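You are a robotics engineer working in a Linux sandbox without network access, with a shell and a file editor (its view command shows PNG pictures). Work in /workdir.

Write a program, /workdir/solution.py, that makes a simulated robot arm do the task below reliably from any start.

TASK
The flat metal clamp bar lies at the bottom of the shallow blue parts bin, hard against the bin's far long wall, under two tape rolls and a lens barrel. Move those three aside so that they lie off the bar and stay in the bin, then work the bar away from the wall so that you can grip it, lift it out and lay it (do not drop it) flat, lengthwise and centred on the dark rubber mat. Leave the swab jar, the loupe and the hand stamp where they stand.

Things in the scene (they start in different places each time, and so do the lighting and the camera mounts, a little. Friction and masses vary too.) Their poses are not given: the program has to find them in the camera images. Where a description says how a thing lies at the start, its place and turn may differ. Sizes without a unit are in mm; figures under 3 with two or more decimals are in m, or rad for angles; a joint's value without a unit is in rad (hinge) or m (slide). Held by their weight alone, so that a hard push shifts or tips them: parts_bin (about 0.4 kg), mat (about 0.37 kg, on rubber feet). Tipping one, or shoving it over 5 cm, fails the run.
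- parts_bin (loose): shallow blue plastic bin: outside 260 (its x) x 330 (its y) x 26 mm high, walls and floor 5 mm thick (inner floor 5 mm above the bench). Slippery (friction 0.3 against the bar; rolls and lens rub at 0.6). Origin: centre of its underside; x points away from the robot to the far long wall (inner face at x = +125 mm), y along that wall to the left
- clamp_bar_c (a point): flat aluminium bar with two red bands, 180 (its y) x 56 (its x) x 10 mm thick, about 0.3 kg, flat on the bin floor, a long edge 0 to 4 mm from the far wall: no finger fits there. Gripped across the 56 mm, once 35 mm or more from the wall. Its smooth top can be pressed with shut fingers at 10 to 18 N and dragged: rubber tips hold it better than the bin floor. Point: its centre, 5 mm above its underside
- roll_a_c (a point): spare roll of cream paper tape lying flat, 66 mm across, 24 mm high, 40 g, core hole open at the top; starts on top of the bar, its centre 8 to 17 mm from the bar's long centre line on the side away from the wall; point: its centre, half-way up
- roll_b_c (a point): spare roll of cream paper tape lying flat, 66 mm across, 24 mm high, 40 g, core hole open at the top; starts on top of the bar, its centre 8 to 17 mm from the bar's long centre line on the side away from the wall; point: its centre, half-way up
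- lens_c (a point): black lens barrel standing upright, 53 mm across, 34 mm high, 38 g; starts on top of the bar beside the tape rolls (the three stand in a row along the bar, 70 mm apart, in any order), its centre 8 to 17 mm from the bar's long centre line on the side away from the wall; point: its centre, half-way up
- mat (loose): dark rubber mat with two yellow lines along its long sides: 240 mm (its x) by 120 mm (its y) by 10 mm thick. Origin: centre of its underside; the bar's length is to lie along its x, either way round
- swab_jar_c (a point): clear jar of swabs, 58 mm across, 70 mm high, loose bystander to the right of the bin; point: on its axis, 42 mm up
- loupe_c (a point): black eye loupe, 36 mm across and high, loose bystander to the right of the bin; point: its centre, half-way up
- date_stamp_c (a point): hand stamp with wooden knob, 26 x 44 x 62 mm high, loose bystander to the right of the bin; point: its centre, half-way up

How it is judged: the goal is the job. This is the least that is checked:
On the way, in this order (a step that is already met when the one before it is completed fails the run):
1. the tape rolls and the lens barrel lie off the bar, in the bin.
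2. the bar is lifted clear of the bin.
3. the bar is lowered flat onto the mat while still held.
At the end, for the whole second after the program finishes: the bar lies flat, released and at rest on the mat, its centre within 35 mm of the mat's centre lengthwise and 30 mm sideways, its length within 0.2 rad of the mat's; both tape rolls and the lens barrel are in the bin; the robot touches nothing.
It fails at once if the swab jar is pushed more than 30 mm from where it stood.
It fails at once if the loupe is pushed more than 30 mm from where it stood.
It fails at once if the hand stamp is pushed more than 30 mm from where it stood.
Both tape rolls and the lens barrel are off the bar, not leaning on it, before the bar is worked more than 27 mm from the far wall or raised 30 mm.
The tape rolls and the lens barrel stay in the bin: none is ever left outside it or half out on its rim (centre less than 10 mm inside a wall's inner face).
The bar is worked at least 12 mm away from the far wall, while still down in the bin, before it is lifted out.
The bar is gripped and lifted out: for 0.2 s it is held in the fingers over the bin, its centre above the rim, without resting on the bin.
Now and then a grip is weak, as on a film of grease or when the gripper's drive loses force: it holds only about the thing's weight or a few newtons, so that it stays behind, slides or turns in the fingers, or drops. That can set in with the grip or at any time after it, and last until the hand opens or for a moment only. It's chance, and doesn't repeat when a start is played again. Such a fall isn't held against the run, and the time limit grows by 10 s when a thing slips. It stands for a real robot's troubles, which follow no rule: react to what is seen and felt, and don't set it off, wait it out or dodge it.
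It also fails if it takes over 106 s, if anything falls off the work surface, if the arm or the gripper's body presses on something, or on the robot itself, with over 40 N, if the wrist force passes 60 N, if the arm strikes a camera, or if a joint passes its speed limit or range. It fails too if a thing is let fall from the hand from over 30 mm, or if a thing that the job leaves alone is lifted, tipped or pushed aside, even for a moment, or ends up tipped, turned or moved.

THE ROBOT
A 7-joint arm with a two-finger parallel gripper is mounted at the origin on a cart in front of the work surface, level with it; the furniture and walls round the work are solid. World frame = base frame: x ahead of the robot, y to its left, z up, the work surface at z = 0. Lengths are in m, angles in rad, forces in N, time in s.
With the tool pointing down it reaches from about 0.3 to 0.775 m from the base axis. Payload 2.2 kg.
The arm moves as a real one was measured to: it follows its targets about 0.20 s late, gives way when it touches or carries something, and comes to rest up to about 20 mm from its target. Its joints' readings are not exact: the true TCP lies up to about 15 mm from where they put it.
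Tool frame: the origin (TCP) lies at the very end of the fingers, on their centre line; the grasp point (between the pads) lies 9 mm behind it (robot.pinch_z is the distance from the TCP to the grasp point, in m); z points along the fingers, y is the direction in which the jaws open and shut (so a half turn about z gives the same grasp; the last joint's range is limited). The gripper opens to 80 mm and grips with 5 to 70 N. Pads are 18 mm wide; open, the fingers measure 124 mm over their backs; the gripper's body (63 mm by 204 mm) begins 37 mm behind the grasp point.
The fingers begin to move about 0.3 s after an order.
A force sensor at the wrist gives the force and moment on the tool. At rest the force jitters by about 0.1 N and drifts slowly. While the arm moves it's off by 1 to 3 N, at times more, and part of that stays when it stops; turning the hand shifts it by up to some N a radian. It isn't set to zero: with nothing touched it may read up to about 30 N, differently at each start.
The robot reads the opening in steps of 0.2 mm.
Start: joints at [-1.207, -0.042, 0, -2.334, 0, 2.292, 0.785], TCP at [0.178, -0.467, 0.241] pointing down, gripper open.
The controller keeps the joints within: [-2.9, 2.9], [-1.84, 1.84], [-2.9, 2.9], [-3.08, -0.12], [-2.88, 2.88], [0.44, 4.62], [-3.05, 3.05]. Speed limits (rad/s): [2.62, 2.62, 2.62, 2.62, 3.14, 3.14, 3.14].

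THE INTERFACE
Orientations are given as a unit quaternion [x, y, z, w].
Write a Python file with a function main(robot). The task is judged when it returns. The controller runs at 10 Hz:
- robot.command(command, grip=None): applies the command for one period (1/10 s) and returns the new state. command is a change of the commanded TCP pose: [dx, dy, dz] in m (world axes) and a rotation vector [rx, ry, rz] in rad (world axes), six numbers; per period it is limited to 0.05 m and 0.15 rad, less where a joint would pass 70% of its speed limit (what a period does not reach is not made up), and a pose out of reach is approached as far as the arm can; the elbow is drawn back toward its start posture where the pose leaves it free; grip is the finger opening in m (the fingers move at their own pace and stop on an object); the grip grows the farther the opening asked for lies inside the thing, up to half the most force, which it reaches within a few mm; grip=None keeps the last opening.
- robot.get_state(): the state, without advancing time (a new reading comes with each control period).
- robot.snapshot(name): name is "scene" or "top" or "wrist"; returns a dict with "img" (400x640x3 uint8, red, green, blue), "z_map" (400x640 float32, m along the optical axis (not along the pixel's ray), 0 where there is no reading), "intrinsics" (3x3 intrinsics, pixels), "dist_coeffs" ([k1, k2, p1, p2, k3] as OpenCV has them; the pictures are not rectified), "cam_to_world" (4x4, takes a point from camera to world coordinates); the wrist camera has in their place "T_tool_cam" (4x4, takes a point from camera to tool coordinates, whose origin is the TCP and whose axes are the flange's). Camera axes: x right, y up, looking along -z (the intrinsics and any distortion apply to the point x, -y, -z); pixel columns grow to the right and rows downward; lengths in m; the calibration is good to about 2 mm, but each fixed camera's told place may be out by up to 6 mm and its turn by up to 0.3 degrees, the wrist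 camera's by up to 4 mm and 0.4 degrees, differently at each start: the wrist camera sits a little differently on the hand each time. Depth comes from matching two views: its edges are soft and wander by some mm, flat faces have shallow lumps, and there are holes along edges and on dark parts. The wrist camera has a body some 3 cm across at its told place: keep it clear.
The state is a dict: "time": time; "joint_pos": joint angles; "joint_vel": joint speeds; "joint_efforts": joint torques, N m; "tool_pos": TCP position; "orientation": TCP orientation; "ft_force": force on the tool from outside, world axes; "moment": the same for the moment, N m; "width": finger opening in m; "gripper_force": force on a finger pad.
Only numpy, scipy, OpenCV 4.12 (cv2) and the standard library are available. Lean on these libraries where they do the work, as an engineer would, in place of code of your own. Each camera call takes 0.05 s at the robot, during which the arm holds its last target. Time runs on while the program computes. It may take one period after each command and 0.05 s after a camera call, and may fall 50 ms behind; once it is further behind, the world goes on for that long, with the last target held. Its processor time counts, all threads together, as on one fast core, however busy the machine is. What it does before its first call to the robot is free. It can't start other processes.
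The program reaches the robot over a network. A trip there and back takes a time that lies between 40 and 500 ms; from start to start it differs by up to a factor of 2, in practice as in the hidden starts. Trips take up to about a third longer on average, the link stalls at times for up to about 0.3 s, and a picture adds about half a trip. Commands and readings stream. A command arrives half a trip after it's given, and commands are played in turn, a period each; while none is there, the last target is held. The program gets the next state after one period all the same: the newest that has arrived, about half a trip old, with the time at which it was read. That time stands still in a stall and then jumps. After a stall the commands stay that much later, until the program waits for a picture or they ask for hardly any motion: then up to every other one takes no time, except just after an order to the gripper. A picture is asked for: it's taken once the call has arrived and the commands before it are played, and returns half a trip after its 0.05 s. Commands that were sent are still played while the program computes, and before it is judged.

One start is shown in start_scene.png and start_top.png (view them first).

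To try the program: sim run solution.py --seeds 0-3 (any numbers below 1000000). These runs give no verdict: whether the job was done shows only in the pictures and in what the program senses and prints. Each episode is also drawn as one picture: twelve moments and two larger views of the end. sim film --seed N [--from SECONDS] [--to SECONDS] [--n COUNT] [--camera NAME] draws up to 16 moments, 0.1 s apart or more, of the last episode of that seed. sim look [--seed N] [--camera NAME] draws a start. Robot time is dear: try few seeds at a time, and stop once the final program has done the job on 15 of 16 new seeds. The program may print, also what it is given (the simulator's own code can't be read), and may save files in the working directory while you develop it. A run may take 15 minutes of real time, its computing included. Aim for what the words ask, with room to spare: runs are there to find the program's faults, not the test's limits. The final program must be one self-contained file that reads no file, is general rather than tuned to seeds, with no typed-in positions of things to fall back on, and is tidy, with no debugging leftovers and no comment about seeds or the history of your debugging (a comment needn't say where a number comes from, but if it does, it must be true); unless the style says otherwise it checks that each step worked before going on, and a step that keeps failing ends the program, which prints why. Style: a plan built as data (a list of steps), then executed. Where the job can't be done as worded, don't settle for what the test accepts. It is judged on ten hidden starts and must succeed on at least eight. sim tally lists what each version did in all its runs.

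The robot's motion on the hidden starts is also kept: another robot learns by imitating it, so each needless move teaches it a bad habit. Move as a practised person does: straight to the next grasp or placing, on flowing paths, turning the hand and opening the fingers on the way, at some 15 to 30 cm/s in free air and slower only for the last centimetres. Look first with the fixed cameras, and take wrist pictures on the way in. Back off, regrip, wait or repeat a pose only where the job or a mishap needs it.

View /workdir/start_scene.png

View /workdir/start_top.png

```bash
cd /workdir; ls -la; sim --help; sim run --help; sim film --help; sim look --help; python -V; nproc
```

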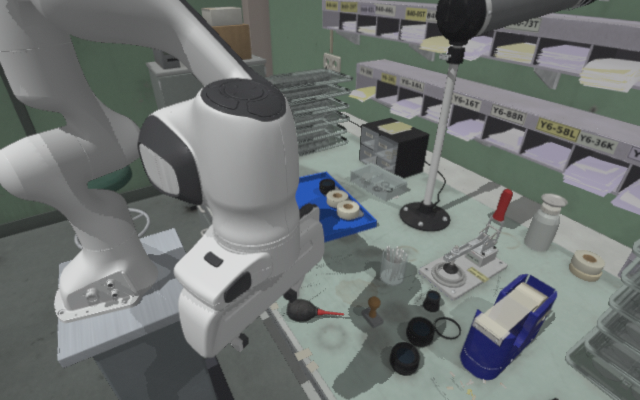

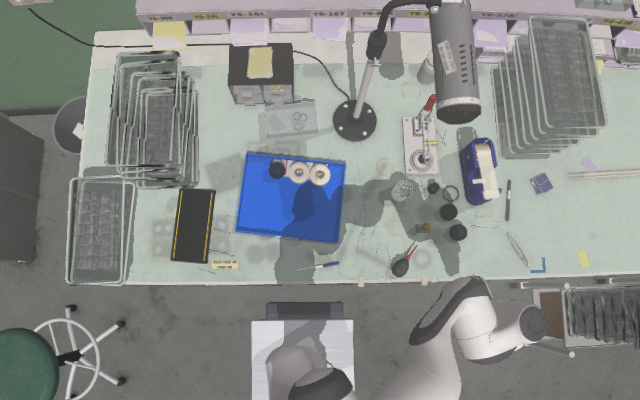

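```text
total 716
drwxr-xr-x  3 agent agent   4096 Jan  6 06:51 .
drwxr-xr-x 23 root  root    4096 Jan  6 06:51 ..
drwxr-xr-x  2 agent agent   4096 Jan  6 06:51 pics
-rw-r--r--  1 agent agent 337815 Jan  1  1970 start_scene.png
-rw-r--r--  1 agent agent 377870 Jan  1  1970 start_top.png
usage: sim [-h] {run,look,film,tally} ...

positional arguments:
  {run,look,film,tally}

options:
  -h, --help            show this help message and exit
usage: sim run [-h] [--seeds SEEDS] [--film] program

positional arguments:
  program

options:
  -h, --help     show this help message and exit
  --seeds SEEDS
  --film
usage: sim film [-h] [--seed SEED] [--from START] [--to STOP] [--n N]
                [--camera CAMERA]

options:
  -h, --help       show this help message and exit
  --seed SEED
  --from START
  --to STOP
  --n N
  --camera CAMERA
usage: sim look [-h] [--seed SEED] [--camera CAMERA]

options:
  -h, --help       show this help message and exit
  --seed SEED
  --camera CAMERA
Python 3.13.15
4
```

```bash
cd /workdir; mkdir -p d; cat > cap.py <<'E'
import numpy as np, pickle, time
def main(robot):
    s=robot.get_state(); print(s); print([a for a in dir(robot) if not a.startswith('_')], robot.pinch_z)
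    D={}
    for n in ['top','scene','wrist']:
        D[n]=robot.snapshot(n); print(n, robot.get_state()['time'], {k:v for k,v in D[n].items() if k not in('img','z_map')})
    D['s']=s
    pickle.dump(D,open('/workdir/d/cap_%d.pkl'%(time.time()*1000%1e9),'wb'))
E
sim run cap.py --seeds 0-3; ls d pics; sim tally
```

```text
seed 0: ran (2.05 s)
  peaks (forces smoothed over 0.04 s; joint_speed as a share of its limit): {'wrist_N': 0.05, 'joint_speed': 0.0}
  printed:
    {'time': 0.0, 'joint_pos': array([-1.20712572e+00, -3.94049403e-02,  1.49399196e-04, -2.33706526e+00,
           -6.73624307e-08,  2.29191473e+00,  7.85448597e-01]), 'joint_vel': array([-1.00794985e-03, -4.25453850e-04, -1.01939272e-03, -3.26485024e-04,
            8.80903137e-05,  1.26229581e-03,  2.40329632e-04]), 'joint_efforts': array([-2.55511143e-02, -2.73861748e+01, -2.53941637e-02,  2.12680250e+01,
            4.61766197e-01,  2.45077850e+00,  6.28699716e-02]), 'tool_pos': array([ 0.17738856, -0.4658693 ,  0.23877257]), 'orientation': array([ 0.82334297, -0.56753687, -0.00236707, -0.00162785]), 'ft_force': array([  7.87265178,  15.21597657, -25.49216554]), 'moment': array([ 0.4643685 , -0.02132885,  0.12929642]), 'gripper_force': 0.0, 'width': 0.080385}
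    ['Unreachable', 'command', 'get_state', 'pinch_z', 'snapshot'] 0.0088
    top 0.1833 {'intrinsics': array([[425.64264218,   0.        , 310.14437738],
           [  0.        , 425.64264218, 200.89823485],
           [  0.        ,   0.        ,   1.        ]]), 'dist_coeffs': array([-0.10228947,  0.        ,  0.        ,  0.        ,  0.        ]), 'cam_to_world': array([[ 2.57882551e-03,  9.81738751e-01, -1.90216651e-01,
             2.77118419e-01],
           [-9.99993825e-01,  2.98584044e-03,  1.85317992e-03,
             1.22540928e-04],
           [ 2.38729511e-03,  1.90210698e-01,  9.81740389e-01,
             1.34817382e+00],
           [ 0.00000000e+00,  0.00000000e+00,  0.00000000e+00,
             1.00000000e+00]])}
    scene 0.4167 {'intrinsics': array([[348.98002357,   0.        , 312.57229051],
           [  0.        , 348.98002357, 199.10610209],
           [  0.        ,   0.        ,   1.        ]]), 'dist_coeffs': array([-0.04487966,  0.        ,  0.        ,  0.        ,  0.        ]), 'cam_to_world': array([[ 0.86554558,  0.29186984, -0.40699245,  0.09528484],
           [-0.50006912,  0.45886696, -0.73441949, -0.7633808 ],
           [-0.02759951,  0.8391979 ,  0.54312536,  0.59919893],
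           [ 0.        ,  0.        ,  0.        ,  1.        ]])}
    wrist 0.6917 {'intrinsics': array([[424.61433287,   0.        , 316.3672523 ],
           [  0.        , 424.61433287, 199.67150634],
           [  0.        ,   0.        ,   1.        ]]), 'dist_coeffs': array([-0.11198065,  0.        ,  0.        ,  0.        ,  0.        ]), 'T_tool_cam': array([[ 3.92259600e-04,  9.50348413e-01,  3.11187628e-01,
             6.55983357e-02],
           [ 9.99999077e-01, -7.77636159e-04,  1.11433110e-03,
            -2.31506394e-02],
           [ 1.30099355e-03,  3.11186903e-01, -9.50347841e-01,
            -9.29183426e-02],
           [ 0.00000000e+00,  0.00000000e+00,  0.00000000e+00,
             1.00000000e+00]])}
seed 1: ran (1.97 s)
  peaks (forces smoothed over 0.04 s; joint_speed as a share of its limit): {'wrist_N': 0.05, 'joint_speed': 0.0}
  printed:
    {'time': 0.0, 'joint_pos': array([-1.20709455e+00, -3.93763806e-02,  1.05939058e-04, -2.33709628e+00,
            8.73591654e-06,  2.29199716e+00,  7.85387000e-01]), 'joint_vel': array([-8.69949039e-04, -7.49811998e-05,  7.81095887e-04,  4.89921007e-04,
            2.06551140e-04,  5.45963862e-04,  5.10698375e-04]), 'joint_efforts': array([-2.20283405e-02, -2.73599620e+01, -1.27927236e-02,  2.12992284e+01,
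            4.85116211e-01,  2.46084604e+00,  6.24595499e-02]), 'tool_pos': array([ 0.1773848 , -0.46587351,  0.23875219]), 'orientation': array([ 0.82335535, -0.56751898, -0.00235524, -0.00162488]), 'ft_force': array([  2.28932237, -14.44541613,  -6.57186948]), 'moment': array([ 0.02769499, -0.01140174,  0.02279545]), 'gripper_force': 0.0, 'width': 0.080385}
    ['Unreachable', 'command', 'get_state', 'pinch_z', 'snapshot'] 0.0088
    top 0.1583 {'intrinsics': array([[425.64264218,   0.        , 310.14437738],
           [  0.        , 425.64264218, 200.89823485],
           [  0.        ,   0.        ,   1.        ]]), 'dist_coeffs': array([-0.10228947,  0.        ,  0.        ,  0.        ,  0.        ]), 'cam_to_world': array([[-0.01905724,  0.98592741, -0.16608423,  0.27689465],
           [-0.99981216, -0.01820556,  0.00664902, -0.01056805],
           [ 0.0035318 ,  0.16617974,  0.98608915,  1.34369006],
           [ 0.        ,  0.        ,  0.        ,  1.        ]])}
    scene 0.3833 {'intrinsics': array([[348.98002357,   0.        , 312.57229051],
           [  0.        , 348.98002357, 199.10610209],
           [  0.        ,   0.        ,   1.        ]]), 'dist_coeffs': array([-0.04487966,  0.        ,  0.        ,  0.        ,  0.        ]), 'cam_to_world': array([[ 0.86523422,  0.27345978, -0.42022553,  0.11145595],
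           [-0.50136249,  0.46803376, -0.72772251, -0.74499596],
           [-0.0023231 ,  0.84033573,  0.5420613 ,  0.60186807],
           [ 0.        ,  0.        ,  0.        ,  1.        ]])}
    wrist 0.6 {'intrinsics': array([[424.61433287,   0.        , 316.3672523 ],
           [  0.        , 424.61433287, 199.67150634],
           [  0.        ,   0.        ,   1.        ]]), 'dist_coeffs': array([-0.11198065,  0.        ,  0.        ,  0.        ,  0.        ]), 'T_tool_cam': array([[ 3.92259600e-04,  9.50348413e-01,  3.11187628e-01,
             6.55980043e-02],
           [ 9.99999077e-01, -7.77636159e-04,  1.11433110e-03,
            -2.31480038e-02],
           [ 1.30099355e-03,  3.11186903e-01, -9.50347841e-01,
            -9.29174183e-02],
           [ 0.00000000e+00,  0.00000000e+00,  0.00000000e+00,
             1.00000000e+00]])}
seed 2: ran (2.18 s)
  peaks (forces smoothed over 0.04 s; joint_speed as a share of its limit): {'wrist_N': 0.05, 'joint_speed': 0.0}
  printed:
    {'time': 0.0, 'joint_pos': array([-1.20705261e+00, -3.93753139e-02,  1.25982099e-04, -2.33706816e+00,
           -2.51691205e-05,  2.29202216e+00,  7.85407768e-01]), 'joint_vel': array([ 5.24047947e-04,  3.01549108e-04,  3.27724783e-04, -1.01448188e-03,
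            9.00527410e-05,  6.44376037e-05,  2.18981610e-04]), 'joint_efforts': array([-2.60240029e-02, -2.73840223e+01, -5.19697995e-02,  2.12677391e+01,
            4.68947468e-01,  2.45255752e+00,  3.45167031e-02]), 'tool_pos': array([ 0.17741628, -0.46587972,  0.23876587]), 'orientation': array([ 0.82337347, -0.56749281, -0.00234131, -0.00159923]), 'ft_force': array([ -0.58786022,  -5.55427726, -21.86060851]), 'moment': array([ 0.13681368, -0.32554458,  0.07808382]), 'gripper_force': 0.0, 'width': 0.080385}
    ['Unreachable', 'command', 'get_state', 'pinch_z', 'snapshot'] 0.0088
    top 0.25 {'intrinsics': array([[425.64264218,   0.        , 310.14437738],
           [  0.        , 425.64264218, 200.89823485],
           [  0.        ,   0.        ,   1.        ]]), 'dist_coeffs': array([-0.10228947,  0.        ,  0.        ,  0.        ,  0.        ]), 'cam_to_world': array([[-0.02897717,  0.98221787, -0.18549494,  0.26316657],
           [-0.99954611, -0.03000265, -0.00272308, -0.01809262],
           [-0.00823999,  0.18533184,  0.98264145,  1.37255904],
           [ 0.        ,  0.        ,  0.        ,  1.        ]])}
    scene 0.5083 {'intrinsics': array([[348.98002357,   0.        , 312.57229051],
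           [  0.        , 348.98002357, 199.10610209],
           [  0.        ,   0.        ,   1.        ]]), 'dist_coeffs': array([-0.04487966,  0.        ,  0.        ,  0.        ,  0.        ]), 'cam_to_world': array([[ 0.86997931,  0.26834013, -0.4136781 ,  0.09061989],
           [-0.49307128,  0.48038425, -0.72533557, -0.76368076],
           [ 0.00408781,  0.83499973,  0.55023517,  0.60779109],
           [ 0.        ,  0.        ,  0.        ,  1.        ]])}
    wrist 0.8167 {'intrinsics': array([[424.61433287,   0.        , 316.3672523 ],
           [  0.        , 424.61433287, 199.67150634],
           [  0.        ,   0.        ,   1.        ]]), 'dist_coeffs': array([-0.11198065,  0.        ,  0.        ,  0.        ,  0.        ]), 'T_tool_cam': array([[ 3.92259600e-04,  9.50348413e-01,  3.11187628e-01,
             6.55999933e-02],
           [ 9.99999077e-01, -7.77636159e-04,  1.11433110e-03,
            -2.31403068e-02],
           [ 1.30099355e-03,  3.11186903e-01, -9.50347841e-01,
            -9.29184180e-02],
           [ 0.00000000e+00,  0.00000000e+00,  0.00000000e+00,
             1.00000000e+00]])}
seed 3: ran (2.13 s)
  peaks (forces smoothed over 0.04 s; joint_speed as a share of its limit): {'wrist_N': 0.05, 'joint_speed': 0.0}
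  printed:
    {'time': 0.0, 'joint_pos': array([-1.20708283e+00, -3.93809212e-02,  9.48562759e-05, -2.33707170e+00,
            5.06785534e-05,  2.29198074e+00,  7.85417595e-01]), 'joint_vel': array([ 3.14424777e-05,  4.87802213e-04, -4.24061376e-04, -7.94755653e-04,
           -3.67157843e-04, -7.44574410e-04,  9.59141006e-05]), 'joint_efforts': array([ 5.88803750e-04, -2.73728286e+01, -3.82843947e-02,  2.12438002e+01,
            4.68265983e-01,  2.46777208e+00,  6.79302697e-02]), 'tool_pos': array([ 0.1773918 , -0.46587831,  0.23876356]), 'orientation': array([ 0.82333898, -0.56754275, -0.002341  , -0.00163435]), 'ft_force': array([ 7.1636565 , -0.05453641,  0.61873459]), 'moment': array([-0.00715638, -0.09677969,  0.05141558]), 'gripper_force': 0.0, 'width': 0.080385}
    ['Unreachable', 'command', 'get_state', 'pinch_z', 'snapshot'] 0.0088
    top 0.2 {'intrinsics': array([[425.64264218,   0.        , 310.14437738],
           [  0.        , 425.64264218, 200.89823485],
           [  0.        ,   0.        ,   1.        ]]), 'dist_coeffs': array([-0.10228947,  0.        ,  0.        ,  0.        ,  0.        ]), 'cam_to_world': array([[-0.01232334,  0.98483104, -0.1730779 ,  0.27841688],
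           [-0.9999118 , -0.01299455, -0.00274549, -0.01851874],
           [-0.00495292,  0.1730288 ,  0.98490431,  1.36747594],
           [ 0.        ,  0.        ,  0.        ,  1.        ]])}
    scene 0.45 {'intrinsics': array([[348.98002357,   0.        , 312.57229051],
           [  0.        , 348.98002357, 199.10610209],
           [  0.        ,   0.        ,   1.        ]]), 'dist_coeffs': array([-0.04487966,  0.        ,  0.        ,  0.        ,  0.        ]), 'cam_to_world': array([[ 0.88387469,  0.23619123, -0.40370687,  0.10017287],
           [-0.46716434,  0.48800823, -0.73729603, -0.75200463],
           [ 0.02286942,  0.84027476,  0.54167825,  0.6120551 ],
           [ 0.        ,  0.        ,  0.        ,  1.        ]])}
    wrist 0.7583 {'intrinsics': array([[424.61433287,   0.        , 316.3672523 ],
           [  0.        , 424.61433287, 199.67150634],
           [  0.        ,   0.        ,   1.        ]]), 'dist_coeffs': array([-0.11198065,  0.        ,  0.        ,  0.        ,  0.        ]), 'T_tool_cam': array([[ 3.92259600e-04,  9.50348413e-01,  3.11187628e-01,
             6.55981485e-02],
           [ 9.99999077e-01, -7.77636159e-04,  1.11433110e-03,
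            -2.31473721e-02],
           [ 1.30099355e-03,  3.11186903e-01, -9.50347841e-01,
            -9.29174795e-02],
           [ 0.00000000e+00,  0.00000000e+00,  0.00000000e+00,
             1.00000000e+00]])}
4 run
d:
cap_218337338.pkl
cap_218337538.pkl
cap_218337679.pkl
cap_218337899.pkl

pics:
version 1, cap.py: 4 runs, on seeds 0-3; peak wrist force 0 N, highest fall 0 mm, largest shift of a thing to be left alone 0 mm
The program as it stands hasn't run.
```

```bash
cd /workdir; cat > v.py <<'E'
import numpy as np, pickle, cv2, glob
def cloud(s,T):
    K=s['intrinsics'];h,w=s['z_map'].shape
    uv=np.stack(np.meshgrid(np.arange(w),np.arange(h)),-1).reshape(-1,1,2).astype(np.float32)
    n=cv2.undistortPoints(uv,K,s['dist_coeffs']).reshape(h,w,2)
    z=s['z_map']
    P=np.stack([n[...,0]*z,-n[...,1]*z,-z],-1)
    return P@T[:3,:3].T+T[:3,3]
if __name__=='__main__':
  rows=[]
  for f in sorted(glob.glob('d/cap_*')):
    D=pickle.load(open(f,'rb'));s=D['top'];P=cloud(s,s['cam_to_world'])
    im=s['img'][120:300,140:400,::-1]
    z=cv2.applyColorMap(np.clip((P[120:300,140:400,2]+.01)/.07*255,0,255).astype(np.uint8),cv2.COLORMAP_JET)
    z[s['z_map'][120:300,140:400]==0]=0
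    rows.append(cv2.resize(np.vstack([im,z]),None,fx=2,fy=2,interpolation=cv2.INTER_NEAREST))
  cv2.imwrite('d/a.png',np.hstack(rows))
  cv2.imwrite('d/b.png',np.hstack([D['wrist']['img'],D['top']['img']])[...,::-1])
  for u,v in [(355,120),(378,45),(455,100),(455,20),(425,150),(430,105),(260,60),(160,160),(100,220),(480,170)]:
    print(u,v,P[v,u].round(3))
E
python v.py
```

View /workdir/d/a.png

View /workdir/d/b.png

```text
355 120 [ 0.788 -0.172  0.029]
378 45 [ 0.782 -0.18   0.504]
455 100 [ 0.601 -0.306  0.602]
455 20 [ 0.764 -0.317  0.626]
425 150 [ 0.674 -0.397  0.038]
430 105 [ 0.796 -0.402  0.122]
260 60 [0.942 0.129 0.168]
160 160 [0.59  0.382 0.296]
100 220 [0.463 0.641 0.099]
480 170 [ 0.596 -0.566  0.058]
```

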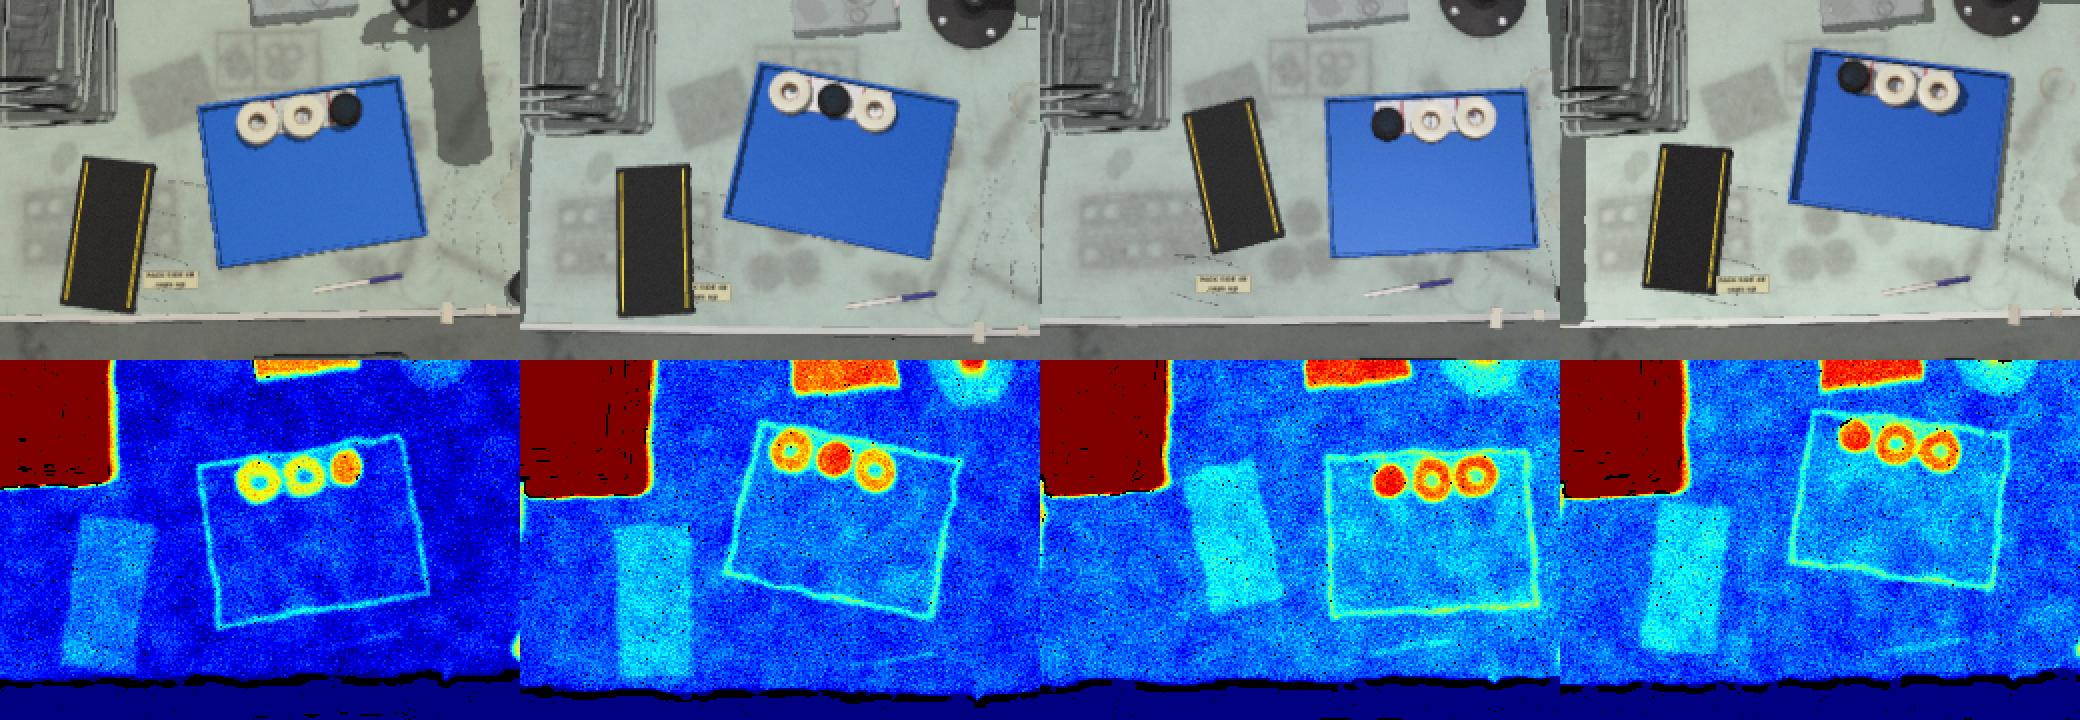

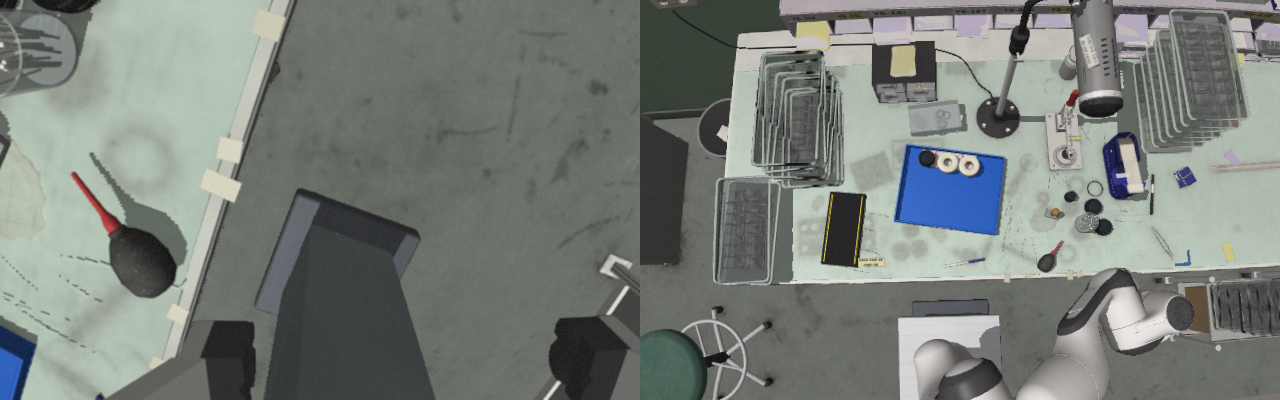

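```bash
cd /workdir; cat > exp1.py <<'E'
import numpy as np, pickle, time, cv2
from scipy.spatial.transform import Rotation as Ro
def cloud(s,T):
    K=s['intrinsics'];h,w=s['z_map'].shape
    uv=np.stack(np.meshgrid(np.arange(w),np.arange(h)),-1).reshape(-1,1,2).astype(np.float32)
    n=cv2.undistortPoints(uv,K,s['dist_coeffs']).reshape(h,w,2)
    z=s['z_map']
    return np.stack([n[...,0]*z,-n[...,1]*z,-z],-1)@T[:3,:3].T+T[:3,3]
def main(robot):
    L=[];S=[]
    top=robot.snapshot('top');P=cloud(top,top['cam_to_world'])
    h=cv2.cvtColor(top['img'],cv2.COLOR_RGB2HSV)
    m=((h[...,0]>100)&(h[...,0]<118)&(h[...,1]>110)&(top['z_map']>0)).astype(np.uint8)
    n,lab,st,_=cv2.connectedComponentsWithStats(m);k=1+st[1:,4].argmax()
    c,wh,a=cv2.minAreaRect(P[lab==k][:,:2].astype(np.float32));a=np.radians((a+45)%90-45);c=np.array(c);print(c,wh,a)
    ex=np.array([np.cos(a),np.sin(a)])
    s=robot.get_state();cur=dict(p=s['tool_pos'].copy(),R=Ro.from_quat(s['orientation']))
    Rd=Ro.from_euler('z',a-np.pi/2)*Ro.from_euler('x',np.pi)
    def step(p,R,g=None):
        s=robot.command(np.r_[p-cur['p'],(R*cur['R'].inv()).as_rotvec()],g);cur['p']=p;cur['R']=R
        L.append((p,R.as_quat(),s));return s
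    def mv(p,T,g=None,hold=0):
        p0,R0=cur['p'],cur['R'];rv=(Rd*R0.inv()).as_rotvec();N=int(T*10);p=np.array(p)
        for i in range(1,N+1):
            u=i/N;u=u*u*(3-2*u);step(p0+(p-p0)*u,Ro.from_rotvec(rv*u)*R0,g)
        for i in range(hold):step(cur['p'],cur['R'])
    def snap():
        s0=robot.get_state();w=robot.snapshot('wrist');S.append((w,s0,robot.get_state(),len(L)))
    snap()
    q=c+ex*.08
    mv([*q,.18],3,hold=10);snap()
    mv([*q,.11],1,hold=10);snap()
    mv([*q,.08],1,hold=10);snap()
    for d in ([.003,0,0],[.003,0,0],[-.003,0,0],[-.003,0,0],[0,.003,0],[0,.003,0],[0,-.006,0],[0,0,.003],[0,0,.003],[0,0,-.006]):
        mv(cur['p']+d,.1,hold=9)
    q=c-ex*.02
    mv([*q,.05],1.5,g=0,hold=12);snap()
    f0=L[-1][2]['ft_force']
    for i in range(80):
        s=step(cur['p']-[0,0,.0015],Rd)
        if s['ft_force'][2]-f0[2]>10:break
    mv(cur['p'],.1,hold=12);snap()
    mv([*q,.08],1,hold=5,g=.08);mv(cur['p'],.1,hold=10);snap()
    pickle.dump((top,L,S),open('/workdir/d/e1_%d.pkl'%(time.time()*1000%1e9),'wb'))
E
sim run exp1.py --seeds 0-1; ls d pics
```

```text
seed 0: ran (32.39 s)
  peaks (forces smoothed over 0.04 s; joint_speed as a share of its limit): {'wrist_N': 17.09, 'joint_speed': 0.32}
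  printed:
    [0.5432657  0.02859476] (0.33532992005348206, 0.2635360658168793) -0.19896609662036494
seed 1: ran (31.69 s, 0.19 s of it while the program computed)
  peaks (forces smoothed over 0.04 s; joint_speed as a share of its limit): {'wrist_N': 14.45, 'joint_speed': 0.27}
  printed:
    [0.49110138 0.02912126] (0.26466357707977295, 0.33370310068130493) 0.13434918659101347
seed 0 drawn, picture: /workdir/pics/film_6_0.png
seed 1 drawn, picture: /workdir/pics/film_6_1.png
2 run
d:
a.png
b.png
cap_218337338.pkl
cap_218337538.pkl
cap_218337679.pkl
cap_218337899.pkl
e1_218450521.pkl
e1_218451226.pkl

pics:
film_6_0.png
film_6_1.png
```

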